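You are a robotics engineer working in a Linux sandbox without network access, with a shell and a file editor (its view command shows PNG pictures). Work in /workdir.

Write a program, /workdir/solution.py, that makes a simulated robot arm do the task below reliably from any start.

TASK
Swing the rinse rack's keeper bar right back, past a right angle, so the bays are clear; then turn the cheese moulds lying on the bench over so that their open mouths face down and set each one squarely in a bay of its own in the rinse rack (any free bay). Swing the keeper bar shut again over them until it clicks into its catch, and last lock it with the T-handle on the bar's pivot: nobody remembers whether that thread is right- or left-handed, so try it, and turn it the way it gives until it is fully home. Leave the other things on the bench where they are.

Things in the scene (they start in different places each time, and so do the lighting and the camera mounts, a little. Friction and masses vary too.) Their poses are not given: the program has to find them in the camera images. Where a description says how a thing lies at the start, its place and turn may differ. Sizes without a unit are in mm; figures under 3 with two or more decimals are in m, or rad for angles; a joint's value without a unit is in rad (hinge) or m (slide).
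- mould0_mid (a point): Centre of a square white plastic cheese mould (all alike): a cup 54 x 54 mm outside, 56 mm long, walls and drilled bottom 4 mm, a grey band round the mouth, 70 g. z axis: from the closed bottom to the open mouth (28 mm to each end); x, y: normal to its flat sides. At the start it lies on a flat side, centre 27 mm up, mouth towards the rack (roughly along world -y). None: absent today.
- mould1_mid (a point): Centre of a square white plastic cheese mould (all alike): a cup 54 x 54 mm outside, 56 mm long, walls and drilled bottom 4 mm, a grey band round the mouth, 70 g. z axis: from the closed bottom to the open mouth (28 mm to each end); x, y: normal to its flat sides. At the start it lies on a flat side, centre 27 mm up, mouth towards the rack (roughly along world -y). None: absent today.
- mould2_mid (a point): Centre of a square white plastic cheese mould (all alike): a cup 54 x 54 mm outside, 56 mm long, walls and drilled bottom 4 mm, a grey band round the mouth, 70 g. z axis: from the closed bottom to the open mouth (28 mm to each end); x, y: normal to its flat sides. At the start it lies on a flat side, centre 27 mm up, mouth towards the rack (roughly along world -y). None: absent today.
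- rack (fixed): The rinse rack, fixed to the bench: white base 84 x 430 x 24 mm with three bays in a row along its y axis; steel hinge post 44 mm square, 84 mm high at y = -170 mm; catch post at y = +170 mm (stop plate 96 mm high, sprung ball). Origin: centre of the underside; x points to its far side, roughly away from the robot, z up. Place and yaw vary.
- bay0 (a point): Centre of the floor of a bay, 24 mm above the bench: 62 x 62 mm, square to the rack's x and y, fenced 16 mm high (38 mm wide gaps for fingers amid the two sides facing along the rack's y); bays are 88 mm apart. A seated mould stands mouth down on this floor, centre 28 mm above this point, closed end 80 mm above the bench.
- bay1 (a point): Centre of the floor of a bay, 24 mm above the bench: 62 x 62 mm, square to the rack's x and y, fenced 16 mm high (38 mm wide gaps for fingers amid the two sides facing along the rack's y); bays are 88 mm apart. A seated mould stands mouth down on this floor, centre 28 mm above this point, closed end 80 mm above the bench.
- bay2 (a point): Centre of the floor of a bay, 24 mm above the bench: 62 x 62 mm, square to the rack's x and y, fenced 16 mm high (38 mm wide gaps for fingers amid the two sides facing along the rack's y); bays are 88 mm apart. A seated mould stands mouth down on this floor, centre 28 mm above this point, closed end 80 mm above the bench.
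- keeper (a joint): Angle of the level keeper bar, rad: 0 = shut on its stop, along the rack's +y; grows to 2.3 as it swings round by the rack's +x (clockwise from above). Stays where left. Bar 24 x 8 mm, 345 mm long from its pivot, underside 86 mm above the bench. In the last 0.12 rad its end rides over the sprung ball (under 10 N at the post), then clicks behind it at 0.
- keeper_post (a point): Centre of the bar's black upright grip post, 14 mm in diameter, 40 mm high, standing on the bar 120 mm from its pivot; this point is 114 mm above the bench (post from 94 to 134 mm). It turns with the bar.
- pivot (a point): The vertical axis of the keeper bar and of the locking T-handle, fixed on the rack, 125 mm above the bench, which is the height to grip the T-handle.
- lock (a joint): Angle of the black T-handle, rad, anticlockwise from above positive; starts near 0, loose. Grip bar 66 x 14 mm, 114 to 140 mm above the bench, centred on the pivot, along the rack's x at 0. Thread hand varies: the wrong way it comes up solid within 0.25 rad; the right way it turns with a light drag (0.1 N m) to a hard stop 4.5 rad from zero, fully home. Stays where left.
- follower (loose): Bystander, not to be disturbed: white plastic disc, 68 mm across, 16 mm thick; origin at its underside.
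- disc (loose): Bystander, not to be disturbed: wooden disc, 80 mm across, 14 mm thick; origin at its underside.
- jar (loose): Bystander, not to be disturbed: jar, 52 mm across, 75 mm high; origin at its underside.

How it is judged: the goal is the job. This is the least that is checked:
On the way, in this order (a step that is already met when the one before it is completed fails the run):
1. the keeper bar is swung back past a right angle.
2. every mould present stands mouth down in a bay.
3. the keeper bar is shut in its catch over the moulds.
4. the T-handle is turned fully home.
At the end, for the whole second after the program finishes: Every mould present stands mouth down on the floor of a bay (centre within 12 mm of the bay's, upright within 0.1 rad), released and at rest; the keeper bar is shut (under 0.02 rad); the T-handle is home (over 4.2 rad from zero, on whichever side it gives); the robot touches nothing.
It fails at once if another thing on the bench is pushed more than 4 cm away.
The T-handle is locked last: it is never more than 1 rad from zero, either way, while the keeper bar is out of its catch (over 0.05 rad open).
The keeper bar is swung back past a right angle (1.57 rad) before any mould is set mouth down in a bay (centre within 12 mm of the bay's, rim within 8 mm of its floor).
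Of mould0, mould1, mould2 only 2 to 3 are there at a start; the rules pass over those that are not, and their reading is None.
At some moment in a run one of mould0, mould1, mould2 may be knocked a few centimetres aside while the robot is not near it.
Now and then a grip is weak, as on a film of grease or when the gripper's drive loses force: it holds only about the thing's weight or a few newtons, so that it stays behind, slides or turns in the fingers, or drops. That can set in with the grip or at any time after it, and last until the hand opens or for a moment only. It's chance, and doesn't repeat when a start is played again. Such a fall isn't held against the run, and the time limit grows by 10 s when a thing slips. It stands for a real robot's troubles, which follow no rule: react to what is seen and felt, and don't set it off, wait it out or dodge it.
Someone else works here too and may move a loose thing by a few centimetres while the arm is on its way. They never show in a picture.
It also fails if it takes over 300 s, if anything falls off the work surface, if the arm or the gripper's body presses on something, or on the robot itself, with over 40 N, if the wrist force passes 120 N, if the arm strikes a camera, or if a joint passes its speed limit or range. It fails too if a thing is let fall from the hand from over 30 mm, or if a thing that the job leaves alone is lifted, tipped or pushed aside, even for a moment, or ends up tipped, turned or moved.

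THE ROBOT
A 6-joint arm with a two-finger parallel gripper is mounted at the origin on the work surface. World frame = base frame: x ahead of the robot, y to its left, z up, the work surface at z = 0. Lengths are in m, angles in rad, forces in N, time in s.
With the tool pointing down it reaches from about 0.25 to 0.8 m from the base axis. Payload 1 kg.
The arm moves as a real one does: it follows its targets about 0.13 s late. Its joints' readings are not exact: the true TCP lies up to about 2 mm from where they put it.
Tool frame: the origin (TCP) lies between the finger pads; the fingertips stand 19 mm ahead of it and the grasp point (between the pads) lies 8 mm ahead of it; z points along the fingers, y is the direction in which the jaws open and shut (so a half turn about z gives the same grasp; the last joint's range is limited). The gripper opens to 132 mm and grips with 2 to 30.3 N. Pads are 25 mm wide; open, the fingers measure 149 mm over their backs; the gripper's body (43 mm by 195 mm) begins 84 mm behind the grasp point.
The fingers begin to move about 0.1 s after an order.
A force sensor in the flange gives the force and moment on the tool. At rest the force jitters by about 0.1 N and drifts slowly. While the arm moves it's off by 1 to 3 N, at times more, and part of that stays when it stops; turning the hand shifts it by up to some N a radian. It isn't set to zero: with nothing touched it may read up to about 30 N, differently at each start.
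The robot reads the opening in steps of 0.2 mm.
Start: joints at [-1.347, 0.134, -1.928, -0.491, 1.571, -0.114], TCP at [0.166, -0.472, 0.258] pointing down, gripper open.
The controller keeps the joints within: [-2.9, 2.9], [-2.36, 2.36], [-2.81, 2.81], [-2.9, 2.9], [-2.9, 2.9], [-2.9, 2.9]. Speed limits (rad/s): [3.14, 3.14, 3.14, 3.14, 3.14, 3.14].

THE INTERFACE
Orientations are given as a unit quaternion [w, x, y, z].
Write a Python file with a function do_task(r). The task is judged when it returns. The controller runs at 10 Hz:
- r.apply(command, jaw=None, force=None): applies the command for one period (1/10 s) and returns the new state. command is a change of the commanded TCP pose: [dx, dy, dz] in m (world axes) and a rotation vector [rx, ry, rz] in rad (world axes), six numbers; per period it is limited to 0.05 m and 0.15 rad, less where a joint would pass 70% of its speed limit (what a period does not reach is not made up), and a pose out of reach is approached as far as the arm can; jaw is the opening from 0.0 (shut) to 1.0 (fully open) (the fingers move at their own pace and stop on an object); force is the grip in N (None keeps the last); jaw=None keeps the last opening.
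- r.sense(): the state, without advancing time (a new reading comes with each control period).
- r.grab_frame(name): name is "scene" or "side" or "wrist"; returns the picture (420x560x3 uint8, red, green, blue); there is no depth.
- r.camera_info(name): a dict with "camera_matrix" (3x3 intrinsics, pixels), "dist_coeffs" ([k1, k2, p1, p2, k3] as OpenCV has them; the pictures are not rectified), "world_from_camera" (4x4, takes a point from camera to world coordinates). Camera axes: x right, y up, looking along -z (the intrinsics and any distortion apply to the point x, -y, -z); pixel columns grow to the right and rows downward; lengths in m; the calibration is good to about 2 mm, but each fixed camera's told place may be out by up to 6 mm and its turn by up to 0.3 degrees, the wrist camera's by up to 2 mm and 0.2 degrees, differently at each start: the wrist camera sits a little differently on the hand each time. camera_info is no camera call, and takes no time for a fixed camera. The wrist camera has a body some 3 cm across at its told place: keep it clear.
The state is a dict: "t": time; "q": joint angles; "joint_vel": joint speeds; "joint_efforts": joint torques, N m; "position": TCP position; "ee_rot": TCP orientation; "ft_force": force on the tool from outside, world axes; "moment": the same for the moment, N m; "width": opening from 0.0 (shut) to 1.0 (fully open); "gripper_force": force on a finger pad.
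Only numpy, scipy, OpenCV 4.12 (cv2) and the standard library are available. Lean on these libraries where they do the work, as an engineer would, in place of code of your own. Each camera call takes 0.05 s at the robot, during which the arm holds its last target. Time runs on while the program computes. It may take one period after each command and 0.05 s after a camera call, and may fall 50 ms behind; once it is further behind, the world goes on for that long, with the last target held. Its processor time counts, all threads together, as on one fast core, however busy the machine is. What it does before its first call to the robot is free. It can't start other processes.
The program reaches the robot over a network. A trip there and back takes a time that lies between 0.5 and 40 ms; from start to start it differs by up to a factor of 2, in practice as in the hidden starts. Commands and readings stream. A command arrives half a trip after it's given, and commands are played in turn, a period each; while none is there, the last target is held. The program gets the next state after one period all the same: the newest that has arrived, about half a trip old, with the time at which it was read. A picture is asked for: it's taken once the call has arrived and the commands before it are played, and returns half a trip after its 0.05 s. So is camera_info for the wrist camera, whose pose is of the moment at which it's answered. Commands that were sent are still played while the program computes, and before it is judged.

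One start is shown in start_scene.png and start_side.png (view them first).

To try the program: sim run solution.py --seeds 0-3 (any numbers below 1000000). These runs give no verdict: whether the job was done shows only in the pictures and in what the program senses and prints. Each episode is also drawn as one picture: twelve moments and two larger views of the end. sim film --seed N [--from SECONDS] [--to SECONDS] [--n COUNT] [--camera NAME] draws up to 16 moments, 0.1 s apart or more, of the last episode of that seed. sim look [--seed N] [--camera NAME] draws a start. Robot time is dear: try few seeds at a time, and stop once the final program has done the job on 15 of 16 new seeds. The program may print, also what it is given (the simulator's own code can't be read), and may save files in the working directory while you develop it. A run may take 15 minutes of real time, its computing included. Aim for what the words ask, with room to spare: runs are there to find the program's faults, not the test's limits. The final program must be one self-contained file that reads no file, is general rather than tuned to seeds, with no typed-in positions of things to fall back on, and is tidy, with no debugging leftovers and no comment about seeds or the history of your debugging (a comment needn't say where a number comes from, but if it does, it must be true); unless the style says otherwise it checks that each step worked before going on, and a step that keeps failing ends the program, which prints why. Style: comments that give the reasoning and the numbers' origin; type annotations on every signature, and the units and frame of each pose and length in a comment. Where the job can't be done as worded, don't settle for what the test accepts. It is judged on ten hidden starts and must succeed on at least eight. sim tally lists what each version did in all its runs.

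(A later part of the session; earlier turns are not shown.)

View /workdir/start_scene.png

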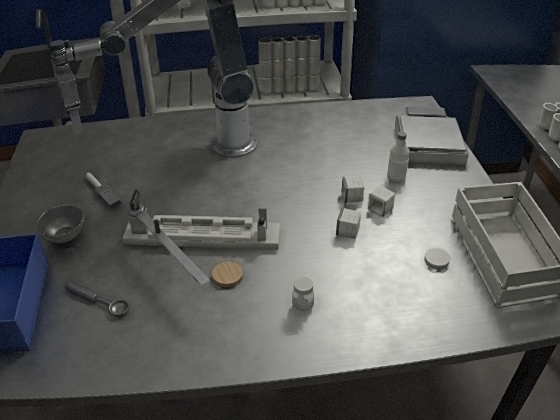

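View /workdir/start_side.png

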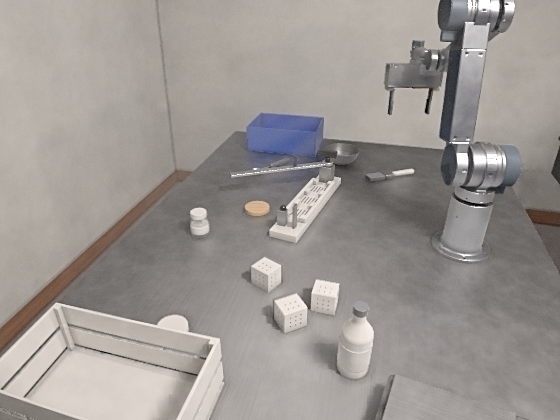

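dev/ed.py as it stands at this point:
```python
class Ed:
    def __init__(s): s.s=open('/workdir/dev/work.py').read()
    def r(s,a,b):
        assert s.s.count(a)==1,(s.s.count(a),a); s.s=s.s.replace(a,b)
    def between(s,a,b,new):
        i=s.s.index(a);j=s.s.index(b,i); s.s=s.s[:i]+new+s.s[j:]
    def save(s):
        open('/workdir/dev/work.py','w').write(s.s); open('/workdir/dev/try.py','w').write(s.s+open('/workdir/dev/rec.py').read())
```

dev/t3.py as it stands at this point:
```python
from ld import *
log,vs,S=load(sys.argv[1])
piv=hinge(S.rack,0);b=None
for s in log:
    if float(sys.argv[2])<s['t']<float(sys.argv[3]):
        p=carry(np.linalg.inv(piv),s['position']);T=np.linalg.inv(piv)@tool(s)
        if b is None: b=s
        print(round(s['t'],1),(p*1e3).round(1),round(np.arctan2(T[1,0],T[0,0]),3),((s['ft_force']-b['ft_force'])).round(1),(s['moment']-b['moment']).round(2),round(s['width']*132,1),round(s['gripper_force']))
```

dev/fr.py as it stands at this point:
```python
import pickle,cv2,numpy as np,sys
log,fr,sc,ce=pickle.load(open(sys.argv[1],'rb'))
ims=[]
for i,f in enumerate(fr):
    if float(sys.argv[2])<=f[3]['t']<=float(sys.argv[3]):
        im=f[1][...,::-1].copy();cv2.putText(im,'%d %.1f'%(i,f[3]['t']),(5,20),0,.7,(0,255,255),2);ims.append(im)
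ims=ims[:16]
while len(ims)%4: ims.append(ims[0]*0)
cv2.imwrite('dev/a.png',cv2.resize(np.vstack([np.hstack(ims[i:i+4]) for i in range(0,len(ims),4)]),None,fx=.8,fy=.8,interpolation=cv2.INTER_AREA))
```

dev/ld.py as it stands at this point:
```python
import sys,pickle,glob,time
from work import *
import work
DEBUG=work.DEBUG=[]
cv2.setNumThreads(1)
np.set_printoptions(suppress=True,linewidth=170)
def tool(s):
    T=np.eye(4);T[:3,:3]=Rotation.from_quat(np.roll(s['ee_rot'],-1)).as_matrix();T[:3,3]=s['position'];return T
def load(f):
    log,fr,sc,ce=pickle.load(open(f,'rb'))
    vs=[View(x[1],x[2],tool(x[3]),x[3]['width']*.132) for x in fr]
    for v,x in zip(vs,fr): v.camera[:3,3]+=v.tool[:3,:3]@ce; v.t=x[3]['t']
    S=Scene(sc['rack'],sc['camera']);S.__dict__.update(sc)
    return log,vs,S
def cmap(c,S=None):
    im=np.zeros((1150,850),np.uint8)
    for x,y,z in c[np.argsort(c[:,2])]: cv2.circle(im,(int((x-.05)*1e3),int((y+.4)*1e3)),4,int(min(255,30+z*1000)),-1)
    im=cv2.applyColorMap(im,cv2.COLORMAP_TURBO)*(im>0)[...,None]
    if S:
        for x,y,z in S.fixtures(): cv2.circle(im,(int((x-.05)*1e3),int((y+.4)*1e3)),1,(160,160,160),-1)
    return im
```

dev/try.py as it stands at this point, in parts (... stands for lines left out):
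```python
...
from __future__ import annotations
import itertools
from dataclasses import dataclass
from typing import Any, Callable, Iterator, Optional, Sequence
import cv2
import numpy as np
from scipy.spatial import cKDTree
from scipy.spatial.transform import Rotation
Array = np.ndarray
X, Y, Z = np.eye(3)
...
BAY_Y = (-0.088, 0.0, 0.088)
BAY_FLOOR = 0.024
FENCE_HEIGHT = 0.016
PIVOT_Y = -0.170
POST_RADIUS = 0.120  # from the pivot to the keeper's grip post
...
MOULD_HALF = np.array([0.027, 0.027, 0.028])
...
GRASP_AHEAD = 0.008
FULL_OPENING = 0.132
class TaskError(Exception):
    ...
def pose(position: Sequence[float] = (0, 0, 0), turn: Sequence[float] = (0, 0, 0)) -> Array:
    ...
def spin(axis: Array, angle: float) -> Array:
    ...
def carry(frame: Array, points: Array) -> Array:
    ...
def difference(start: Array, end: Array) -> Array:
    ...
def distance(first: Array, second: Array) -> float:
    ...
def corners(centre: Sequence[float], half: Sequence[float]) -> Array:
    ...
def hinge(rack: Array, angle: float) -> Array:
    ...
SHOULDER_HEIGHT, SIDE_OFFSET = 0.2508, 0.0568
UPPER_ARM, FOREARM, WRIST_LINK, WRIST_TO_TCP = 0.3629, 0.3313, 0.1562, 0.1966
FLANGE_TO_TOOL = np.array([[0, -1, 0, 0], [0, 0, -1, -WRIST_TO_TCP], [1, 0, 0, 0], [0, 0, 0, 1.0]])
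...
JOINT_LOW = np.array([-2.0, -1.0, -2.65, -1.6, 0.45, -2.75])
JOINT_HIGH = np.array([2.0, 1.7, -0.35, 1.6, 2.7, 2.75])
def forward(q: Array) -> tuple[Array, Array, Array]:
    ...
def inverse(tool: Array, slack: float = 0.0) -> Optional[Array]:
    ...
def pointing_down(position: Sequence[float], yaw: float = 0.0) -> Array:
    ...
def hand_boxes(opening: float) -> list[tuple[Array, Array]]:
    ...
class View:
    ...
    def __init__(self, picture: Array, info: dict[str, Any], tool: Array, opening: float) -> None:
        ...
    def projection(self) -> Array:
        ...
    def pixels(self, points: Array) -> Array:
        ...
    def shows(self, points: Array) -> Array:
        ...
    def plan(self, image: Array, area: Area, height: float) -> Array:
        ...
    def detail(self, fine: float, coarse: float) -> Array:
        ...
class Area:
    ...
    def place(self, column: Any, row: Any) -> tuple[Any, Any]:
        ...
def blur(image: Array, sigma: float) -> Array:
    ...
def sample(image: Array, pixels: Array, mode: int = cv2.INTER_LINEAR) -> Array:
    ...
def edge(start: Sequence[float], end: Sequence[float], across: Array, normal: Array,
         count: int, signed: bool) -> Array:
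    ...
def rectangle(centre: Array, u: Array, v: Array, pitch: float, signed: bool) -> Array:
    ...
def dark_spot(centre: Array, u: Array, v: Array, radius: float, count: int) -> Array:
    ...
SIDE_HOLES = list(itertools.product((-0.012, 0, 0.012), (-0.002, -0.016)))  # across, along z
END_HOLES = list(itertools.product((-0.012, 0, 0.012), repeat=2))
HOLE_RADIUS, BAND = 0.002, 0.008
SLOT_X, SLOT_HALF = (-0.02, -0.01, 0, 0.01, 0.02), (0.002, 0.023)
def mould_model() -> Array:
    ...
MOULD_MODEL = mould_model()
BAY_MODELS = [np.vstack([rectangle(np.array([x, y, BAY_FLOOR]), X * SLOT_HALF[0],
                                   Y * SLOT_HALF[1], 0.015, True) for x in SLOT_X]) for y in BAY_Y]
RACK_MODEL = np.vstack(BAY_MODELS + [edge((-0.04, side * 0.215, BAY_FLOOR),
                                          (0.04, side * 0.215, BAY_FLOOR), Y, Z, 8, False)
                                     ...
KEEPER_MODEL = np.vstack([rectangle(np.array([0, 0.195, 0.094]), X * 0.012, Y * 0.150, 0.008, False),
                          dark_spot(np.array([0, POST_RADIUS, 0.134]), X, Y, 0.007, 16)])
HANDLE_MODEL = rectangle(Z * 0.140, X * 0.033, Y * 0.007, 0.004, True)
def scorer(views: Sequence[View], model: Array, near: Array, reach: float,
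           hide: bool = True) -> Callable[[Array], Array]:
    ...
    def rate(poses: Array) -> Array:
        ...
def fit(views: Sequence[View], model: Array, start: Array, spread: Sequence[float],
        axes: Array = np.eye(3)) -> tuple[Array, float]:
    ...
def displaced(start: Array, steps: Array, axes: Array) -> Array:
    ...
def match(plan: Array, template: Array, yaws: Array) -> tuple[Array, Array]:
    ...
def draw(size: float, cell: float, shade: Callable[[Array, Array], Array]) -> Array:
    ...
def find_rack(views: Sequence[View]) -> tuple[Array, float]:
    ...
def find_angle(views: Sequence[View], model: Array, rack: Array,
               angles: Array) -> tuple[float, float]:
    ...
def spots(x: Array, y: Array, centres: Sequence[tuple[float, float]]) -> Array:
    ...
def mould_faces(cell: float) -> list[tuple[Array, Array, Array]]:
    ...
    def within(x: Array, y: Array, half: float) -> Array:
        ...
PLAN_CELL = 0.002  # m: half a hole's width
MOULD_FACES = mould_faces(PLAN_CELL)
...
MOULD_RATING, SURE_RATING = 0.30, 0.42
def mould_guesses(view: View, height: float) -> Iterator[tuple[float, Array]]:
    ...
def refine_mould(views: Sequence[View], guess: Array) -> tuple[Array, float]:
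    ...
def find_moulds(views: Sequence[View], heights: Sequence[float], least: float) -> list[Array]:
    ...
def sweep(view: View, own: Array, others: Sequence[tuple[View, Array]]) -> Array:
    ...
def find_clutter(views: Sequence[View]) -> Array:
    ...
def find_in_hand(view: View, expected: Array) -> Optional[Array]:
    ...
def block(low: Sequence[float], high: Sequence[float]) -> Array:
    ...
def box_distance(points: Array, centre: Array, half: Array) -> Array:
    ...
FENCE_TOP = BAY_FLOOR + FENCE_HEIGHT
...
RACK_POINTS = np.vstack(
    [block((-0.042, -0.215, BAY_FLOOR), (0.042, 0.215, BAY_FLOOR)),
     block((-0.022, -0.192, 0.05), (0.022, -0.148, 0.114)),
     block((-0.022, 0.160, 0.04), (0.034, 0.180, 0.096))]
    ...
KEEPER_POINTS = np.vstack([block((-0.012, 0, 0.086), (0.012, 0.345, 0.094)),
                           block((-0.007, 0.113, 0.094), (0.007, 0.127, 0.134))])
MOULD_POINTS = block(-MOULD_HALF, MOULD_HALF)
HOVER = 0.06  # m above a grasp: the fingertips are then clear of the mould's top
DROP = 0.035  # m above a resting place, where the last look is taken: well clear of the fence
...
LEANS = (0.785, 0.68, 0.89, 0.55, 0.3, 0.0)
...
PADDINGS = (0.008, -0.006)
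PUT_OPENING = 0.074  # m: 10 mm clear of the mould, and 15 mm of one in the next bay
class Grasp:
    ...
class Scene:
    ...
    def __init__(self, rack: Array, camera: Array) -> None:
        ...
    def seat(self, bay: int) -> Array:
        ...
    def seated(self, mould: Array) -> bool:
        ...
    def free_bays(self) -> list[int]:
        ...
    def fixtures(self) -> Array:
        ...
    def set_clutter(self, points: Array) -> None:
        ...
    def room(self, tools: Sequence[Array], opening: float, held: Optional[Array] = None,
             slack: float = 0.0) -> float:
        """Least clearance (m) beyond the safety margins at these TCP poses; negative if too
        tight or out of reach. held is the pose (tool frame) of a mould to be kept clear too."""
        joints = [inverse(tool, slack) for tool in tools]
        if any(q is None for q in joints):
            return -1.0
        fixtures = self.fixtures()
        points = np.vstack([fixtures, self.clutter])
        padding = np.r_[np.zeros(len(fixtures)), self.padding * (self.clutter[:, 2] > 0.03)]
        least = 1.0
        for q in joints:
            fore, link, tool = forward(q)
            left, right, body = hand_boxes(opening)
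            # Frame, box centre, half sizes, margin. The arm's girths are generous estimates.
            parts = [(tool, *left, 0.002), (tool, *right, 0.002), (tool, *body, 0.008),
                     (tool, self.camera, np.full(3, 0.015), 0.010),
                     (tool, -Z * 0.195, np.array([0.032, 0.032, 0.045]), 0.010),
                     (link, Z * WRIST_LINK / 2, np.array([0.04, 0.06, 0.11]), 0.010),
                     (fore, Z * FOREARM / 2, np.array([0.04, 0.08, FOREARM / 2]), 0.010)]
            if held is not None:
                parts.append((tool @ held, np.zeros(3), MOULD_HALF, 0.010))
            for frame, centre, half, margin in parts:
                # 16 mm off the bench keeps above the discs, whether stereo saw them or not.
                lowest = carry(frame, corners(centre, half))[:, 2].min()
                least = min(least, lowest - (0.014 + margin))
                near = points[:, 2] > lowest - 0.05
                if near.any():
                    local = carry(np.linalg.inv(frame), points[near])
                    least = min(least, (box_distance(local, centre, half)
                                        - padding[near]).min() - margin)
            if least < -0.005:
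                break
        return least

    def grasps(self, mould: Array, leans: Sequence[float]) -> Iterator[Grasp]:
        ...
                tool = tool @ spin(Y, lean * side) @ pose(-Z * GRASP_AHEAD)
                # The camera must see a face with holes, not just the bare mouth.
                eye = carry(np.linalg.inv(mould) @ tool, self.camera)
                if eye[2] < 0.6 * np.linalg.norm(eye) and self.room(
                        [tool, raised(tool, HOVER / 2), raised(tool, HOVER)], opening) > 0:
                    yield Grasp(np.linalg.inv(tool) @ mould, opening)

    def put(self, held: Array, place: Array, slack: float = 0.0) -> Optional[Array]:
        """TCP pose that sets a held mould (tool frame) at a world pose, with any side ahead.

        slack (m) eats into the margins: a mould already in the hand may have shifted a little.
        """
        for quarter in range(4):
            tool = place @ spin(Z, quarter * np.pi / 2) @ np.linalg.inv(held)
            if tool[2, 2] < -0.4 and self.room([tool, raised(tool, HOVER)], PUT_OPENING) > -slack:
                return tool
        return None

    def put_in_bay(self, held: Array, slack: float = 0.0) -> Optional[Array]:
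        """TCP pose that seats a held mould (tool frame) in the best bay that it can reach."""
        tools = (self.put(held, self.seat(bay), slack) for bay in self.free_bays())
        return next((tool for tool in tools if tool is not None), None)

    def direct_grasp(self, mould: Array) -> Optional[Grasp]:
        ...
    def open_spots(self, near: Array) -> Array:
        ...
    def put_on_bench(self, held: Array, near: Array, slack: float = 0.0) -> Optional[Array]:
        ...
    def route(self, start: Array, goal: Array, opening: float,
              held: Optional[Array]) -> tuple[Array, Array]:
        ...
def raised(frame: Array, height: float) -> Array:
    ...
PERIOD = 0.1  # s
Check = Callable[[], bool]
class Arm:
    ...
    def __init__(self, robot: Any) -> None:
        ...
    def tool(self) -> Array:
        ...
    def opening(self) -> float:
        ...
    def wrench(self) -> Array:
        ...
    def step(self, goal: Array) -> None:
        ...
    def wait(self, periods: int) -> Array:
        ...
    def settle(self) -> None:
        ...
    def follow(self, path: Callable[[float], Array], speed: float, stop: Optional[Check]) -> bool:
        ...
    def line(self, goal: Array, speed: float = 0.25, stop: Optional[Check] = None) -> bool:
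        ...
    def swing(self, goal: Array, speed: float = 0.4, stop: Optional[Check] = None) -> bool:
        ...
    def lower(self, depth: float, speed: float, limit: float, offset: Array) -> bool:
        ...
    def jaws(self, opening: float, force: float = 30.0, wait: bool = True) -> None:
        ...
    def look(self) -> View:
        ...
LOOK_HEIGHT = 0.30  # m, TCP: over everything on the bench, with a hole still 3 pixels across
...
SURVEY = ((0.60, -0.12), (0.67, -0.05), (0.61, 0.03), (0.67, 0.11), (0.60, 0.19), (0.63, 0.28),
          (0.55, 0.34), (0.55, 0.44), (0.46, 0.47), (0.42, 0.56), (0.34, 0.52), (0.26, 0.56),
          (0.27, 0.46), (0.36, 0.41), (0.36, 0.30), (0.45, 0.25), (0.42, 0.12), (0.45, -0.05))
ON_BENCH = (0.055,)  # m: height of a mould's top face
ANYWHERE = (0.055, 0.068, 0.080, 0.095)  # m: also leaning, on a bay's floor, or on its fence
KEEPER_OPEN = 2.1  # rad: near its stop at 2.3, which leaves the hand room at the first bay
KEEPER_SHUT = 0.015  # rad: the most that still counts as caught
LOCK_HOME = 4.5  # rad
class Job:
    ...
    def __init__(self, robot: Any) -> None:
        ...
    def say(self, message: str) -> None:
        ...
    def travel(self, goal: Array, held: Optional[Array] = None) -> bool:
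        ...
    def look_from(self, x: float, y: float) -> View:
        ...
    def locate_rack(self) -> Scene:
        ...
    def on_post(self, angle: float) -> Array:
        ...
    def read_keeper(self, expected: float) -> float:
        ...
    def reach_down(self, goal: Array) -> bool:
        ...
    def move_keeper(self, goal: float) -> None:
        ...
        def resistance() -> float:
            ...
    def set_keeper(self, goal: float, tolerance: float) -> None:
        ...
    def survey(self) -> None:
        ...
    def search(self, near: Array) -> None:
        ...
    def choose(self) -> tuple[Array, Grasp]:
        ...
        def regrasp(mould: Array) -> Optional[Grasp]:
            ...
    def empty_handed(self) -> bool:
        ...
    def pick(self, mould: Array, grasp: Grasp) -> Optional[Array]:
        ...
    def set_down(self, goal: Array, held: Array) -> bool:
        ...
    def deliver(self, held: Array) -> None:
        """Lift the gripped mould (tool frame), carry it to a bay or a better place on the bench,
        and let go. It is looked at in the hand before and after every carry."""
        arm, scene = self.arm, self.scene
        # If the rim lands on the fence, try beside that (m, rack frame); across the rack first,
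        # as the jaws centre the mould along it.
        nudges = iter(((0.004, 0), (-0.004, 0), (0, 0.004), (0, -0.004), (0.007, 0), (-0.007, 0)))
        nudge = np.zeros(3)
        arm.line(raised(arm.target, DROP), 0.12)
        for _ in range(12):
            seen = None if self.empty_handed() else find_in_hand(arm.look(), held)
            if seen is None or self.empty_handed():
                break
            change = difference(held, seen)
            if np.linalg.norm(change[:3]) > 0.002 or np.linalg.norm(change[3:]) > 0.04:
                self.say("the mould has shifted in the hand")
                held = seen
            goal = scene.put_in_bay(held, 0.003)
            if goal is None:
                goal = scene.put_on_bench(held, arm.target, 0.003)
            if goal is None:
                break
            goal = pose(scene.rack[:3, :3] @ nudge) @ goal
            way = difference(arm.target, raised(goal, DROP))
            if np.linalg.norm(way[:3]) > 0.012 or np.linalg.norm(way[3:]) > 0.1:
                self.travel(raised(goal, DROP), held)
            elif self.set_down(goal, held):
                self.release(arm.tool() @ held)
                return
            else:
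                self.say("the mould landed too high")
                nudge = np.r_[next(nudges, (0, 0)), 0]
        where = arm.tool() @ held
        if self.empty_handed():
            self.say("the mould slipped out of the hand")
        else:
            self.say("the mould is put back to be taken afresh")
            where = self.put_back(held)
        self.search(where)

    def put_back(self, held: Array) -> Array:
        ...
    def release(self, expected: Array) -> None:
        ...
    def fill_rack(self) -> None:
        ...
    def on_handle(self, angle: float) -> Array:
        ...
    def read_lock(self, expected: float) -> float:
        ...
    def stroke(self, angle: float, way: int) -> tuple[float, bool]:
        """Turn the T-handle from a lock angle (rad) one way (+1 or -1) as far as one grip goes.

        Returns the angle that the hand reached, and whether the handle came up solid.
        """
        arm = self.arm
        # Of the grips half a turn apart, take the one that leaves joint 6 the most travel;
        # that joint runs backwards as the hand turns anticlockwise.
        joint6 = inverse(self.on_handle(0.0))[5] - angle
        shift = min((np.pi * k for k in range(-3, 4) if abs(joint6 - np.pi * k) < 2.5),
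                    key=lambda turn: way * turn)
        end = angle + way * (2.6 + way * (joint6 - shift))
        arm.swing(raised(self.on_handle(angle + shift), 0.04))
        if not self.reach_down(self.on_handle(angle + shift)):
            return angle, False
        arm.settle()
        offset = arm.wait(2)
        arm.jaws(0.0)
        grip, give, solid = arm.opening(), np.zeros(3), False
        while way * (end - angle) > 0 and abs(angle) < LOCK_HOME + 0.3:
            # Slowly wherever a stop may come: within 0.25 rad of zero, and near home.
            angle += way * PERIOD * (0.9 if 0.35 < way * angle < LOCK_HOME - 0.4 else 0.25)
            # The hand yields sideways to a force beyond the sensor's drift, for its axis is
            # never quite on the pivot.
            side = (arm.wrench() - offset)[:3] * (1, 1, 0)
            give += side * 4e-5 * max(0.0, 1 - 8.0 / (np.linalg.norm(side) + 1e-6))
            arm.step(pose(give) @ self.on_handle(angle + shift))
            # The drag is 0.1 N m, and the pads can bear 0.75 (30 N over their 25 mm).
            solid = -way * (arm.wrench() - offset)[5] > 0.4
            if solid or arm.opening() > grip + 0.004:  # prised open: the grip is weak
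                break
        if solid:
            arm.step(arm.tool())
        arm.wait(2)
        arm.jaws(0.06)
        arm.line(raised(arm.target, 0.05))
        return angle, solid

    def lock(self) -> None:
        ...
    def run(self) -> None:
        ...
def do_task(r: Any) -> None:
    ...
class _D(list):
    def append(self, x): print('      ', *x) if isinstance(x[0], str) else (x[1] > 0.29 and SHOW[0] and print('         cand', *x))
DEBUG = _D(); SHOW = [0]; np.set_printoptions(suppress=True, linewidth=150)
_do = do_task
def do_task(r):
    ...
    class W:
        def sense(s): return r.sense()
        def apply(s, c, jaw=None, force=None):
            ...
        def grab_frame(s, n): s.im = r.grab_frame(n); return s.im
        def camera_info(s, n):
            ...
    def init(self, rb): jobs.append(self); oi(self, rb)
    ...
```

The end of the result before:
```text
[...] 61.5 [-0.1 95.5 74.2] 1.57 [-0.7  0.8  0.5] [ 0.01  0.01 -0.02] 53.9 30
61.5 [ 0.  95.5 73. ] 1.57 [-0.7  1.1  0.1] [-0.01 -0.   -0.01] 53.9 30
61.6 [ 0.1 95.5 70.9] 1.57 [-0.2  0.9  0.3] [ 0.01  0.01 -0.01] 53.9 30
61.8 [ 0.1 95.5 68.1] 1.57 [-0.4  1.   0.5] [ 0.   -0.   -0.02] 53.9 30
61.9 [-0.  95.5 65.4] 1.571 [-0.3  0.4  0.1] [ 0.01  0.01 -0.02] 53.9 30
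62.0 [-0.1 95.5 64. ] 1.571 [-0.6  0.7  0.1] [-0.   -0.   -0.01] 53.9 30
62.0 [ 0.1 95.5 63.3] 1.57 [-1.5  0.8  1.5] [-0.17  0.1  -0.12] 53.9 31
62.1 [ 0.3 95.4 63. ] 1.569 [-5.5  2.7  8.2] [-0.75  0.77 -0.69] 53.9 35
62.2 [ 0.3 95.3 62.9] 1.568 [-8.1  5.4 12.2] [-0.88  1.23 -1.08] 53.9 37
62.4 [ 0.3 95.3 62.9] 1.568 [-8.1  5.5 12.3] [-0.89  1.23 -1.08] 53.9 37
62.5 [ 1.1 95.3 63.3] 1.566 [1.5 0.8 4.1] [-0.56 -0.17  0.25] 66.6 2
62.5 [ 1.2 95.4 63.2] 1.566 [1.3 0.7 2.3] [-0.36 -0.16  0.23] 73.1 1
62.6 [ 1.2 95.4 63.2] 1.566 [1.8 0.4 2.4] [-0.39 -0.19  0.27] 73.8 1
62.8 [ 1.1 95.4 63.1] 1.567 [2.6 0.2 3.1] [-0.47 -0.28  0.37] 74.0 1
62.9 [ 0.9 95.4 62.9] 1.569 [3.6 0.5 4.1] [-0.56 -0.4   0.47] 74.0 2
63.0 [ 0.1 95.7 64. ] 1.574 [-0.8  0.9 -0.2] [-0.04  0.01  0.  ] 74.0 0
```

```bash
cd /workdir; cat > dev/e3.py <<'E'
from ed import Ed
e=Ed()
e.r("(tool, *left, 0.002), (tool, *right, 0.002)","(tool, *left, 0.004), (tool, *right, 0.004)")
e.r("(0.014 + margin)","(0.012 + margin)")
e.between("    def put(self","    def put_in_bay",'''    def put(self, held: Array, place: Array, slack: float = 0.0) -> Optional[Array]:
        """TCP pose that sets a held mould (tool frame) at a world pose, with any side ahead.

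        slack (m) eats into the margins: a mould already in the hand may have shifted a little.
        """
        tools = [place @ spin(Z, quarter * np.pi / 2) @ np.linalg.inv(held) for quarter in range(4)]
        rooms = [self.room([tool, raised(tool, HOVER)], PUT_OPENING) if tool[2, 2] < -0.4 else -1.0
                 for tool in tools]
        return tools[int(np.argmax(rooms))] if max(rooms) > -slack else None

''')
e.between("            change = difference(held, seen)","            if goal is None:\n                break",'''            if distance(held, seen) > 0.005 or np.linalg.norm(difference(held, seen)[3:]) > 0.12:
                self.say("the mould has slipped in the fingers")
            held = seen  # even in a sound grip it creeps by a few hundredths of a radian
            goal = scene.put_in_bay(held, 0.002)
            if goal is None:
                goal = scene.put_on_bench(held, arm.target, 0.002)
''')
e.r('''        grip, give, solid = arm.opening(), np.zeros(3), False
''','''        start, grip, give, moments, solid = angle, arm.opening(), np.zeros(3), [], False
''')
e.between("            # The hand yields sideways","            if solid or arm.opening()",'''            # The hand's axis is never quite on the pivot, so it yields sideways to any force
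            # beyond the sensor's drift, which was some 3 N for each radian turned in trials.
            side = (arm.wrench() - offset)[:3] * (1, 1, 0)
            drift = 8.0 + 3.0 * abs(angle - start)
            give += side * 4e-5 * max(0.0, 1 - drift / (np.linalg.norm(side) + 1e-6))
            arm.step(pose(give) @ self.on_handle(angle + shift))
            # The moment drifts with the turn too, so a stop is told by a sudden rise: above the
            # drag of 0.1 N m, and below the 0.75 that the pads bear (30 N over their 25 mm).
            moments.append(-way * arm.wrench()[5])
            solid = moments[-1] - min(moments[-6:]) > 0.3
''')
e.save()
E
python3 dev/e3.py; sim run dev/try.py --seeds 0-3 > dev/log.txt; grep -vE '^ +(hover|there|keeper|lock|released) ' dev/log.txt
```

```text
seed 0: ran (54.36 s, 0.19 s of it while the program computed)
  peaks (forces smoothed over 0.04 s; joint_speed as a share of its limit): {'wrist_N': 44.03, 'joint_speed': 0.42}; upsets: ['mould0 knocked at 52.8 s']
  printed:
           cal [ 569.8 -106.5    0.8   -1.3    0.2] [ 0.1  0.   0.1 -0.2  0.1 -0.8  0.  -0.1  0.6] [-0.1936 -0.1931 -0.1957]
      22.2 s  the keeper stands at 0.274 rad
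      32.5 s  the keeper stands at 0.271 rad
      42.8 s  the keeper stands at 0.271 rad
      53.0 s  the keeper stands at 0.271 rad
    stopped: the keeper bar will not go to 2.1 rad
    /workdir/dev/data/run_1626205.pkl
seed 1: ran (55.83 s, 0.28 s of it while the program computed)
  peaks (forces smoothed over 0.04 s; joint_speed as a share of its limit): {'wrist_N': 41.45, 'joint_speed': 0.41}; upsets: ['mould2 knocked at 44.2 s']
  printed:
           cal [550.6 -74.8   0.3   0.4   0.3] [ 0.2  0.1 -0.2 -0.3  0.1 -1.1  0.1 -0.1  1.4] [0.1808 0.1797 0.1803]
      23.7 s  the keeper stands at 0.271 rad
      34.0 s  the keeper stands at 0.271 rad
      44.2 s  the keeper stands at 0.271 rad
      54.5 s  the keeper stands at 0.271 rad
    stopped: the keeper bar will not go to 2.1 rad
    /workdir/dev/data/run_1628998.pkl
seed 2: ran (143.9 s, 8.97 s of it while the program computed)
  peaks (forces smoothed over 0.04 s; joint_speed as a share of its limit): {'wrist_N': 30.25, 'joint_speed': 0.49}; upsets: ['mould0 was moved 19 mm at 50.0 s', 'mould1 knocked at 58.8 s']
  printed:
           cal [558.6 -68.8   0.9  -1.9  -0.5] [ 0.  -0.1 -0.3  0.   0.2 -0.1 -0.1 -0.1  0.4] [-0.1648 -0.1659 -0.1651]
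      21.6 s  the keeper stands at 2.062 rad
      42.8 s  found 2 moulds
           hand 0.68 [-24.8  -0.5  24.6  -0.   30.4   0. ]
      53.9 s  the mould has slipped in the fingers
      54.4 s  the mould slipped out of the hand
      62.0 s  the mould is not where it was
           hand 0.67 [-0.3 -0.9  0.9 -0.  -9.8  0. ]
           hand 0.68 [ 1.2 -0.8  1.1 -0.  45.1 -0. ]
           set -0.0 [-1.49  0.71  8.98  0.19  1.36 -0.13]
      81.6 s  set a mould in a bay
           hand 0.66 [  0.1  -0.8  -1.3  -0.  -22.6   0. ]
           hand 0.68 [ 1.5 -0.8 -0.3  0.  30.7 -0. ]
           set 0.0005 [-2.48  0.53 10.47  0.06  1.58 -0.06]
      98.3 s  set a mould in a bay
     101.2 s  all 2 moulds are seated
     114.7 s  the keeper stands at -0.011 rad
     122.2 s  the T-handle stands at -0.12 rad, solid
     130.5 s  the T-handle stands at 2.33 rad
     142.5 s  the T-handle stands at 4.50 rad, solid
     142.5 s  done
    /workdir/dev/data/run_1645513.pkl
seed 3: ran (124.92 s, 6.58 s of it while the program computed)
  peaks (forces smoothed over 0.04 s; joint_speed as a share of its limit): {'wrist_N': 33.07, 'joint_speed': 0.48}; upsets: ['mould1 was moved 25 mm at 27.1 s', 'mould2 knocked at 36.8 s']
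  printed:
           cal [470.   11.9  -0.6  -0.9   0.7] [-0.  -0.  -0.2  0.1 -0.   0.1 -0.   0.   0. ] [0.0347 0.0327 0.0341]
      22.0 s  the keeper stands at 2.062 rad
      43.0 s  found 2 moulds
           hand 0.65 [ 0.8  0.   0.  -0.  11.3 -0. ]
           hand 0.67 [ 1.5  0.  -0.7 -0.  35.7 -0. ]
           set 0.0002 [-2.5  -0.04 10.07 -0.02  1.51 -0.01]
      62.8 s  set a mould in a bay
           hand 0.63 [ 0.   0.1  1.  -0.  15.1  0. ]
           hand 0.65 [ 0.8  0.1 -0.8 -0.   7.2 -0. ]
           set -0.0004 [-3.65  0.12 12.18 -0.21  1.97 -0.06]
      79.5 s  set a mould in a bay
      82.3 s  all 2 moulds are seated
      95.6 s  the keeper stands at -0.002 rad
     103.2 s  the T-handle stands at -0.13 rad, solid
     111.5 s  the T-handle stands at 2.16 rad
     123.6 s  the T-handle stands at 4.50 rad, solid
     123.6 s  done
    /workdir/dev/data/run_1644737.pkl
seed 0 drawn, picture: /workdir/pics/film_17_0.png
seed 1 drawn, picture: /workdir/pics/film_17_1.png
seed 2 drawn, picture: /workdir/pics/film_17_2.png
seed 3 drawn, picture: /workdir/pics/film_17_3.png
4 run
```

```bash
cd /workdir; head -12 dev/log.txt; python3 dev/t3.py dev/data/run_1626205.pkl 13.5 21; python3 dev/fr.py dev/data/run_1626205.pkl 10 45; python3 - <<'E'
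import pickle,numpy as np
log=pickle.load(open('dev/data/run_1645513.pkl','rb'))[0]
for s in log:
    if 52<s['t']<55: print(round(s['t'],1),s['position'].round(4),round(s['width']*132,1),round(s['gripper_force'],1))
E
```

View /workdir/dev/a.png

```text
seed 0: ran (54.36 s, 0.19 s of it while the program computed)
  peaks (forces smoothed over 0.04 s; joint_speed as a share of its limit): {'wrist_N': 44.03, 'joint_speed': 0.42}; upsets: ['mould0 knocked at 52.8 s']
  printed:
           cal [ 569.8 -106.5    0.8   -1.3    0.2] [ 0.1  0.   0.1 -0.2  0.1 -0.8  0.  -0.1  0.6] [-0.1936 -0.1931 -0.1957]
           keeper -0.32500000000000034 0.2580740403155891
           keeper -0.2740000000000003 0.21293523360271843
      22.2 s  the keeper stands at 0.274 rad
           keeper -0.2710000000000003 0.20981920981893734
      32.5 s  the keeper stands at 0.271 rad
           keeper -0.2710000000000003 0.21299951903674066
      42.8 s  the keeper stands at 0.271 rad
           keeper -0.2710000000000003 0.21203333017777423
13.6 [100.   68.3 268. ] 0.558 [0. 0. 0.] [0. 0. 0.] 132.1 0
13.7 [100.4  67.1 267.5] 0.569 [-0.   0.2  0.4] [-0.02  0.    0.  ] 132.1 0
13.8 [100.4  66.4 266.9] 0.572 [-0.   0.1  0.5] [-0. -0. -0.] 132.1 0
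13.9 [100.4  66.  266.6] 0.572 [-0.2  0.3  0.5] [ 0.01 -0.    0.  ] 132.1 0
14.0 [100.4  65.7 266.5] 0.572 [-0.3  0.5  0.6] [0. 0. 0.] 132.1 0
14.1 [100.4  65.7 266.4] 0.576 [-0.2  0.3  0.4] [-0.    0.01  0.  ] 117.1 0
14.2 [100.1  65.7 263.8] 0.597 [-0.  -0.5  1.2] [-0.03 -0.04 -0.  ] 93.9 0
14.3 [ 94.7  67.2 253.1] 0.647 [ 0.2 -1.2  1.5] [-0.07 -0.02 -0.01] 69.9 0
14.4 [ 86.9  72.  240.2] 0.728 [-0.1 -1.6 -0.6] [-0.09 -0.04  0.  ] 53.0 0
14.5 [ 77.2  79.3 224.8] 0.831 [ 0.7 -2.4  1.3] [-0.12 -0.04  0.01] 50.4 0
14.6 [ 66.6  87.6 207.6] 0.942 [ 0.4 -4.7 -0. ] [-0.13 -0.06  0.01] 50.0 0
14.7 [ 56.2  95.5 191.1] 1.049 [ 0.  -5.6  0.8] [-0.16 -0.09  0.01] 50.0 0
14.8 [ 47.5 102.2 177.2] 1.139 [-0.4 -5.6 -0.6] [-0.18 -0.1   0.02] 50.0 0
14.9 [ 41.4 106.7 167.8] 1.199 [ 0.8 -6.5 -0.2] [-0.18 -0.11  0.01] 50.0 0
15.0 [ 38.8 108.9 163.9] 1.229 [ 1.  -7.1  0.3] [-0.21 -0.13  0.02] 50.0 0
15.1 [ 38.7 110.3 164.1] 1.239 [ 0.4 -6.8  0.5] [-0.21 -0.12  0.02] 50.0 0
15.2 [ 38.9 111.3 165.3] 1.242 [ 1.5 -7.2  0.3] [-0.21 -0.12  0.02] 50.0 0
15.3 [ 38.7 112.1 165.7] 1.244 [ 1.2 -7.   0.1] [-0.22 -0.13  0.01] 50.0 0
15.4 [ 38.5 112.8 165.7] 1.245 [ 1.3 -7.3  0.1] [-0.23 -0.13  0.01] 50.0 0
15.5 [ 38.1 114.  165.7] 1.247 [ 1.  -7.3  0.1] [-0.22 -0.13  0.02] 50.0 0
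15.6 [ 38.2 114.6 165.7] 1.248 [ 1.7 -7.2  0.2] [-0.21 -0.13  0.02] 50.0 0
15.7 [ 38.8 114.7 165.2] 1.248 [ 2.  -6.9  0.9] [-0.21 -0.14  0.01] 50.0 0
15.8 [ 38.6 114.7 160. ] 1.248 [ 1.6 -6.6  0.8] [-0.21 -0.11  0.02] 50.0 0
15.9 [ 38.1 114.8 153.1] 1.248 [ 1.5 -6.7  0.1] [-0.19 -0.13  0.02] 50.0 0
16.0 [ 38.  114.8 147.2] 1.248 [ 1.9 -7.1  0.8] [-0.21 -0.14  0.01] 50.0 0
16.1 [ 38.  114.9 141.9] 1.248 [ 1.4 -6.9  0.3] [-0.21 -0.12  0.02] 50.0 0
16.2 [ 38.  114.9 136.8] 1.248 [ 1.3 -6.9  0.4] [-0.2  -0.12  0.02] 50.0 0
16.3 [ 38.  114.9 131.7] 1.248 [ 1.3 -6.9  0.8] [-0.19 -0.12  0.02] 50.0 0
16.4 [ 37.7 114.9 127.1] 1.248 [ 0.8 -7.7  0.4] [-0.21 -0.14  0.02] 50.0 0
16.5 [ 37.6 114.9 125.7] 1.248 [ 1.3 -6.7  0.5] [-0.21 -0.14  0.01] 50.0 0
16.6 [ 37.8 114.9 125.8] 1.248 [ 1.4 -6.9  0.5] [-0.2  -0.13  0.01] 50.0 0
16.7 [ 37.9 114.9 125.8] 1.248 [ 1.4 -6.6  0.6] [-0.19 -0.14  0.01] 50.0 0
16.8 [ 37.9 114.9 125.8] 1.248 [ 1.3 -6.6  0.4] [-0.2  -0.13  0.01] 50.0 0
16.9 [ 37.9 114.9 125.8] 1.248 [ 1.5 -6.7  0.6] [-0.2  -0.14  0.02] 50.0 0
17.0 [ 37.9 114.9 125.8] 1.248 [ 1.4 -6.8  0.5] [-0.2  -0.14  0.02] 34.9 0
17.1 [ 38.  115.1 125.8] 1.248 [ 14.3 -12.2  -4.8] [-1.18 -1.86 -0.02] 13.6 12
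17.2 [ 37.8 115.1 125.7] 1.248 [ 0.8 -7.9 -0.5] [-0.41 -0.04  0.01] 13.6 12
17.3 [ 37.8 115.1 125.7] 1.246 [ 0.7 -7.4 -0.6] [-0.3  -0.04  0.04] 13.6 12
17.4 [ 38.1 115.1 125.6] 1.24 [-0.4 -7.6  1.8] [-0.28  0.12  0.08] 13.6 12
17.5 [ 39.8 114.6 125.6] 1.225 [-0.3 -6.9 -0.3] [-0.32  0.14  0.07] 13.6 12
17.6 [ 43.1 113.7 125.7] 1.199 [-1.3 -6.7  0.2] [-0.41  0.28  0.03] 13.6 12
17.7 [ 47.4 112.3 125.7] 1.163 [-1.5 -5.   0.8] [-0.06  0.16  0.02] 13.6 12
17.8 [ 52.5 110.5 125.7] 1.118 [-0.2 -3.2  1.1] [0.18 0.05 0.01] 13.6 12
17.9 [ 58.6 107.9 125.7] 1.062 [-0.4 -1.7  1.6] [ 0.32 -0.03  0.01] 13.6 12
18.0 [ 65.4 104.5 125.7] 0.998 [-0.2 -0.7  0.8] [ 0.51 -0.17 -0.01] 13.6 12
18.1 [ 72.7 100.2 125.7] 0.926 [ 0.3  0.9 -0.1] [ 0.7  -0.37 -0.01] 13.6 12
18.2 [ 80.3  94.9 125.8] 0.847 [ 2.1  1.4 -1.1] [ 0.87 -0.61 -0.01] 13.6 12
18.3 [ 88.   88.6 125.8] 0.762 [ 5.2  4.4 -0.1] [ 1.03 -0.96 -0.02] 13.6 12
18.4 [ 95.5  81.2 125.8] 0.673 [ 6.3  6.4 -1.7] [ 1.17 -1.39 -0.02] 13.6 12
18.5 [102.6  72.9 125.9] 0.579 [ 9.7  7.6 -2.9] [ 1.27 -1.93 -0.02] 13.9 12
18.6 [109.   63.7 125.9] 0.483 [14.   9.6 -6.3] [ 1.29 -2.6  -0.02] 13.9 12
18.7 [114.5  53.8 126. ] 0.385 [18.9  9.7 -7.1] [ 1.27 -3.34 -0.05] 13.9 12
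18.8 [118.8  42.8 126.1] 0.286 [18.8 10.5 -6.9] [ 0.97 -3.3  -0.05] 13.9 12
18.9 [121.8  30.7 126.5] 0.187 [20.3  8.2 -8. ] [ 0.63 -3.35 -0.04] 13.9 12
19.0 [123.5  18.3 126.8] 0.091 [20.1  6.2 -6.8] [ 0.28 -3.4  -0.05] 13.9 12
19.1 [124.    6.2 127. ] -0.003 [20.8  3.6 -7.1] [-0.05 -3.44 -0.04] 13.9 12
19.2 [123.5  -5.4 127.2] -0.091 [20.7  3.7 -6.9] [-0.37 -3.44 -0.03] 13.9 12
19.3 [122.1 -16.2 127.3] -0.174 [22.   1.2 -8.8] [-0.68 -3.4  -0.03] 13.6 12
19.4 [120.  -26.1 127.3] -0.25 [22.3  1.1 -7.7] [-0.93 -3.34 -0.03] 13.6 12
19.5 [117.5 -34.8 127.3] -0.319 [18.9  1.4 -4.9] [-0.77 -2.66 -0.06] 13.6 12
19.6 [115.  -41.9 127.2] -0.378 [7.7 9.5 5. ] [ 0.44 -0.58 -0.1 ] 13.6 12
19.7 [112.9 -47.1 127.1] -0.427 [-0.8 14.9 12.1] [ 1.52  1.01 -0.03] 13.6 12
19.8 [110.9 -51.2 127.1] -0.466 [ 2.9 12.5  9.9] [ 1.12  0.38 -0.05] 13.6 12
19.9 [109.2 -54.3 127.1] -0.495 [ 3.5 13.1 10.7] [ 1.19  0.38 -0.07] 13.6 12
20.0 [108.2 -56.3 127.1] -0.513 [ 3.9 13.1 10.7] [ 1.17  0.37 -0.07] 13.6 12
20.1 [107.8 -56.8 127.1] -0.52 [ 2.6 13.6 11.4] [ 1.2   0.61 -0.06] 13.6 12
20.2 [107.9 -56.9 127.2] -0.52 [-0.5 15.3 10.2] [ 1.51  1.2  -0.1 ] 13.4 30
20.3 [107.7 -56.9 126.7] -0.518 [ 6.8  8.2 -0.1] [ 0.33 -0.08 -0.  ] 28.5 0
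20.4 [107.8 -56.9 126.8] -0.517 [7.2 8.2 0.6] [ 0.33 -0.11 -0.  ] 38.6 0
20.5 [107.8 -56.9 126.8] -0.516 [7.4 8.4 0.2] [ 0.34 -0.11 -0.01] 39.8 0
20.6 [108.  -57.  127.1] -0.516 [7.2 8.1 0.2] [ 0.34 -0.11  0.  ] 40.0 0
20.7 [107.8 -56.9 127. ] -0.515 [6.8 8.6 0.2] [ 0.33 -0.11  0.  ] 40.0 0
20.8 [106.8 -56.5 127.7] -0.515 [ 6.7  8.  -0.1] [ 0.32 -0.11 -0.01] 40.0 0
20.9 [106.9 -56.5 138.3] -0.515 [ 6.2  7.5 -1. ] [ 0.33 -0.09 -0.  ] 40.0 0
52.1 [0.4205 0.2823 0.0644] 74.0 0.0
52.2 [0.4205 0.2823 0.0597] 74.0 0.0
52.3 [0.4205 0.2823 0.0551] 74.0 0.0
52.4 [0.4205 0.2823 0.0505] 74.0 0.0
52.5 [0.4204 0.2822 0.0458] 74.0 0.0
52.6 [0.4202 0.282  0.0416] 74.0 0.0
52.7 [0.4201 0.282  0.0403] 74.0 0.0
52.8 [0.4203 0.2821 0.0404] 74.0 0.0
52.9 [0.4203 0.2821 0.0404] 74.0 0.0
53.0 [0.4203 0.2821 0.0404] 59.0 0.0
53.1 [0.4203 0.2821 0.0404] 53.9 30.0
53.2 [0.4203 0.2821 0.0404] 53.9 22.5
53.3 [0.4203 0.2821 0.0404] 54.1 3.5
53.4 [0.4197 0.2816 0.0416] 54.1 3.4
53.5 [0.4198 0.2817 0.0495] 54.1 3.4
53.6 [0.4201 0.282  0.0608] 54.1 3.4
53.7 [0.4202 0.2821 0.0702] 53.9 3.4
53.8 [0.42   0.2819 0.0745] 53.0 3.4
53.9 [0.4198 0.2817 0.0751] 51.6 3.6
54.3 [0.4203 0.2821 0.0761] 48.4 3.2
54.4 [0.4196 0.2815 0.0787] 10.6 0.0
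54.5 [0.4198 0.2817 0.0859] 1.4 0.0
54.6 [0.4207 0.2826 0.0899] 16.2 0.0
54.7 [0.42   0.2828 0.0903] 39.3 0.0
54.8 [0.4198 0.2829 0.0922] 63.4 0.0
54.9 [0.421  0.2814 0.0961] 87.7 0.0
```

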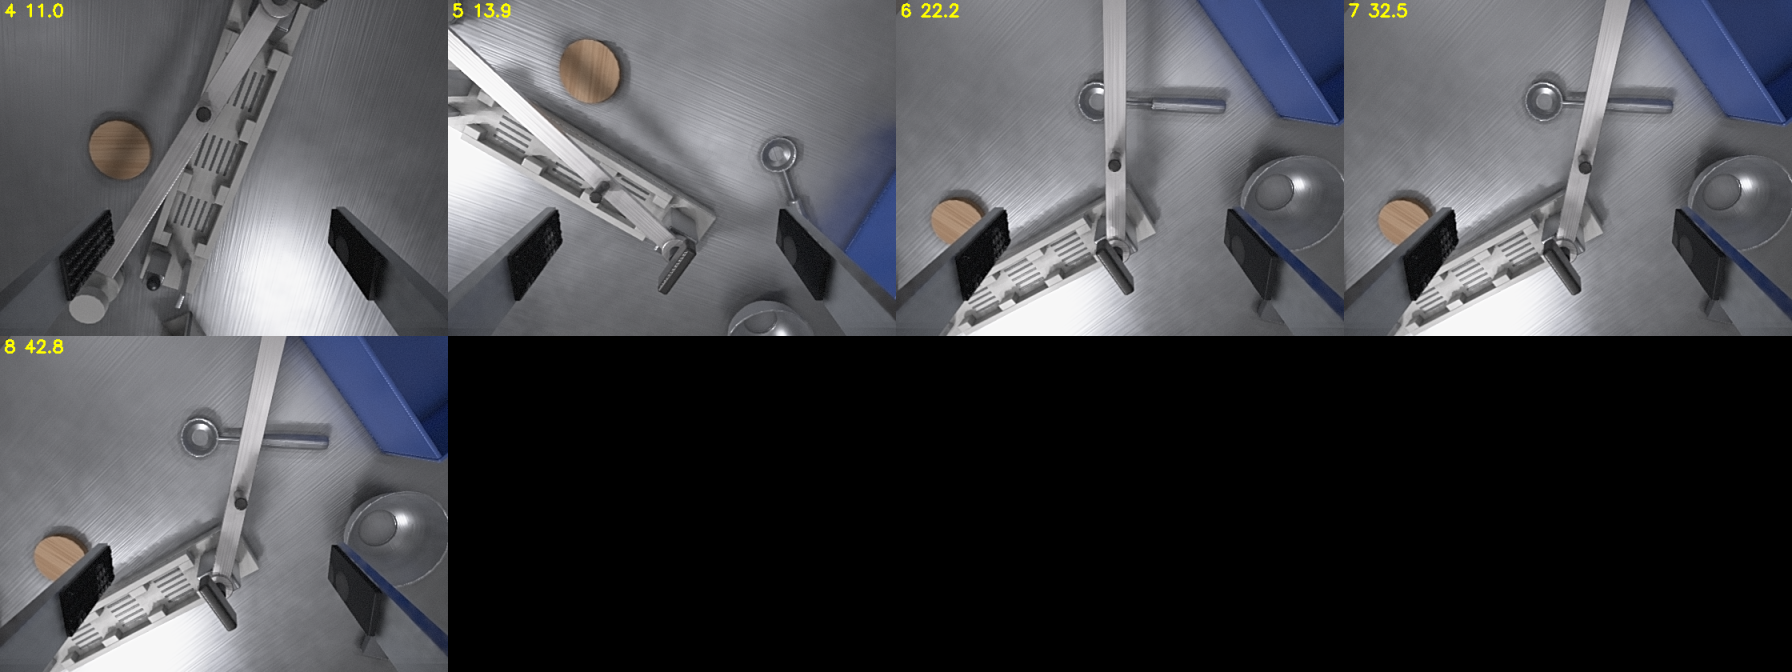

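```bash
cd /workdir; cat > dev/t5.py <<'E'
from ld import *
bar=rectangle(np.array([0, 0.165, 0.094]), X * 0.012, Y * 0.125, 0.008, False); bar=bar[np.abs(bar[:,3])>.5]
post=dark_spot(np.array([0, POST_RADIUS, 0.134]), X, Y, 0.007, 40)
post2=np.vstack([dark_spot(np.array([0, POST_RADIUS, z]), X, Y, 0.007, 16) for z in (.1,.117,.134)])
A=np.arange(-0.05,2.36,.003)
for f in sorted(glob.glob('dev/data/run*')):
    log,vs,S=load(f);piv=hinge(S.rack,0)
    for v in vs:
        p=carry(np.linalg.inv(piv),v.tool[:3,3])
        if abs(np.hypot(*p[:2])-.12)<.004 and abs(p[2]-.266)<.005:
            out=[]
            for m in (bar,post,np.vstack([bar,post]),np.vstack([bar,post2])):
                r=scorer([v],m,piv,.003,False)(np.array([hinge(S.rack,-a) for a in A]));a=A[r.argmax()]
                out.append('%.3f %.2f/%.2f'%(a,r.max(),r[abs(A-a)>.15].max()))
            print(f[-11:],round(v.t),' | '.join(out))
    C=np.cumsum([s['cmd'][:3] for s in log],0)-[s['position'] for s in log];T=np.array([s['t'] for s in log])
    d=np.array([C[np.argmin(abs(T-v.t))] for v in vs])*1e3;print('   offset',d.mean(0).round(1),d.std(0).round(2),np.abs(d-d.mean(0)).max(0).round(1))
for ang in (1.8,1.9,1.95,2.0):
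    S.keeper=ang;S.moulds=[];S.clutter=np.empty((0,3))
    m=pose((.45,.3,.027),X*np.pi/2);g=next(S.grasps(m,LEANS));g=S.direct_grasp(m);T=S.put(g.held,S.seat(0));print(ang,T is not None and S.room([T],PUT_OPENING))
E
python3 dev/t5.py
```

```text
1620454.pkl 14 0.004 0.32/0.29 | 0.550 0.79/0.53 | 0.556 0.48/0.33 | 0.553 0.39/0.17
1620454.pkl 22 2.080 0.28/0.22 | 2.092 0.81/0.73 | 2.086 0.49/0.36 | 2.083 0.37/0.23
1620454.pkl 101 2.077 0.28/0.14 | 2.089 0.82/0.41 | 2.080 0.49/0.22 | 2.086 0.40/0.12
1620454.pkl 111 0.001 0.31/0.22 | -0.008 0.80/0.52 | 0.001 0.50/0.33 | -0.002 0.42/0.35
   offset [-165.7  471.7 -257.5] [0.39 0.42 0.62] [1.  1.1 1.8]
1626205.pkl 14 0.265 0.28/0.25 | 0.316 0.63/0.48 | 0.316 0.36/0.28 | 0.271 0.38/0.23
1626205.pkl 22 2.074 0.30/0.18 | 0.283 0.73/0.31 | 0.280 0.37/0.22 | 2.068 0.31/0.15
1626205.pkl 32 2.266 0.30/0.18 | 0.280 0.71/0.36 | 0.280 0.37/0.23 | 2.263 0.35/0.24
1626205.pkl 43 2.266 0.30/0.17 | 0.280 0.72/0.38 | 0.277 0.37/0.23 | 2.263 0.36/0.24
1626205.pkl 53 2.266 0.30/0.17 | 0.280 0.73/0.39 | 0.277 0.37/0.24 | 2.263 0.35/0.24
   offset [-165.6  471.7 -257.3] [0.3  0.51 0.44] [0.4 0.9 0.6]
1627867.pkl 14 0.040 0.26/0.26 | 0.985 0.82/0.46 | 0.979 0.48/0.31 | 0.979 0.43/0.18
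1627867.pkl 21 2.068 0.30/0.18 | 2.071 0.83/0.61 | 2.068 0.51/0.33 | 2.065 0.46/0.21
1627867.pkl 103 2.062 0.31/0.15 | 2.065 0.83/0.32 | 2.062 0.51/0.20 | 2.062 0.47/0.24
1627867.pkl 113 -0.005 0.29/0.15 | -0.005 0.80/0.28 | -0.005 0.49/0.18 | -0.005 0.47/0.16
   offset [-165.7  471.7 -257.5] [0.37 0.41 0.54] [1.  1.5 1.4]
1628998.pkl 14 0.139 0.27/0.24 | 1.033 0.45/0.39 | 0.364 0.28/0.26 | 0.880 0.28/0.18
1628998.pkl 24 2.266 0.27/0.16 | 0.280 0.72/0.39 | 0.280 0.37/0.22 | 2.266 0.33/0.22
1628998.pkl 34 2.266 0.27/0.16 | 0.280 0.72/0.38 | 0.280 0.37/0.22 | 2.266 0.33/0.21
1628998.pkl 44 2.266 0.27/0.16 | 0.280 0.72/0.39 | 0.280 0.37/0.22 | 2.266 0.33/0.22
1628998.pkl 54 2.269 0.27/0.16 | 0.280 0.72/0.39 | 0.280 0.37/0.22 | 2.266 0.33/0.22
   offset [-165.5  471.9 -257.1] [0.27 0.43 0.7 ] [0.5 0.9 1.3]
1644737.pkl 14 0.667 0.30/0.30 | 0.676 0.78/0.55 | 0.667 0.49/0.28 | 0.664 0.41/0.21
1644737.pkl 22 2.062 0.27/0.22 | 2.077 0.81/0.78 | 2.062 0.48/0.38 | 2.065 0.43/0.22
1644737.pkl 85 2.059 0.27/0.14 | 2.071 0.80/0.35 | 2.062 0.48/0.21 | 2.062 0.43/0.13
1644737.pkl 96 0.016 0.30/0.18 | -0.008 0.80/0.52 | -0.002 0.49/0.31 | -0.005 0.42/0.32
   offset [-165.6  471.7 -257.5] [0.43 0.48 0.58] [1.  1.8 1.4]
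1645513.pkl 14 0.019 0.31/0.28 | 0.733 0.80/0.50 | 0.727 0.49/0.31 | 0.727 0.43/0.18
1645513.pkl 22 2.062 0.27/0.22 | 2.062 0.83/0.72 | 2.062 0.49/0.36 | 2.059 0.42/0.22
1645513.pkl 104 2.053 0.26/0.15 | 2.056 0.83/0.32 | 2.056 0.48/0.21 | 2.056 0.41/0.11
1645513.pkl 115 -0.011 0.25/0.22 | -0.002 0.80/0.49 | -0.011 0.47/0.26 | -0.008 0.39/0.34
   offset [-165.7  471.7 -257.5] [0.4  0.5  0.56] [0.8 1.4 1.3]
1.8 False
1.9 False
1.95 False
2.0 False
```

```bash
cd /workdir; cat > dev/t6.py <<'E'
from ld import *
log,vs,S=load('dev/data/run_1627867.pkl')
for ang in (1.8,1.9,2.0,2.1):
    S.keeper=ang;S.moulds=[];S.clutter=np.empty((0,3))
    m=pose((.45,.3,.027),X*np.pi/2);g=S.direct_grasp(m)
    for b in (0,1,2):
        T=[S.seat(b)@spin(Z,k*np.pi/2)@np.linalg.inv(g.held) for k in range(4)]
        print(ang,b,[(round(S.room([t],PUT_OPENING),4),round(S.room([raised(t,HOVER)],PUT_OPENING),4)) for t in T])
print([t[:3,2].round(2) for t in T],[inverse(t,1) for t in T])
E
python3 dev/t6.py | sed 's/np.float64//g'
```

```text
1.8 0 [((-0.0294), (0.0097)), (-1.0, -1.0), ((-0.0027), (0.0454)), ((-0.0046), (-0.0004))]
1.8 1 [((-0.0185), (-0.0087)), (-1.0, -1.0), ((-0.0192), (0.0353)), ((0.0026), (0.0666))]
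1.8 2 [((-0.0027), (0.035)), (-1.0, -1.0), ((-0.0043), (0.043)), ((0.0026), (0.0229))]
1.9 0 [((-0.0294), (0.0097)), (-1.0, -1.0), ((-0.0027), (0.0454)), ((-0.0018), (-0.0004))]
1.9 1 [((-0.0186), (-0.0087)), (-1.0, -1.0), ((-0.0192), (0.0353)), ((0.0026), (0.0666))]
1.9 2 [((-0.0027), (0.035)), (-1.0, -1.0), ((-0.0043), (0.043)), ((0.0026), (0.0229))]
2.0 0 [((-0.0294), (0.0097)), (-1.0, -1.0), ((-0.0027), (0.0454)), ((0.0024), (-0.0004))]
2.0 1 [((-0.0188), (-0.0087)), (-1.0, -1.0), ((-0.0192), (0.0353)), ((0.0026), (0.0666))]
2.0 2 [((-0.0027), (0.035)), (-1.0, -1.0), ((-0.0043), (0.043)), ((0.0026), (0.0229))]
2.1 0 [((-0.0294), (0.0097)), (-1.0, -1.0), ((-0.0027), (0.0454)), ((0.0026), (-0.0004))]
2.1 1 [((-0.0188), (-0.0087)), (-1.0, -1.0), ((-0.0192), (0.0353)), ((0.0026), (0.0666))]
2.1 2 [((-0.0027), (0.035)), (-1.0, -1.0), ((-0.0043), (0.043)), ((0.0026), (0.0229))]
[array([ 0.04,  0.71, -0.71]), array([ 0.71, -0.04, -0.71]), array([-0.04, -0.71, -0.71]), array([-0.71,  0.04, -0.71])] [array([-0.26692977,  0.62052461, -2.18227845, -1.0193887 ,  2.33330092,  1.26787669]), None, array([ 0.34410331,  0.65044524, -1.94444675, -0.65760174,  0.85887015, -1.03958993]), array([ 0.02843034,  0.78547862, -1.42004101,  0.14955275,  1.62590376,  0.05514732])]
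```

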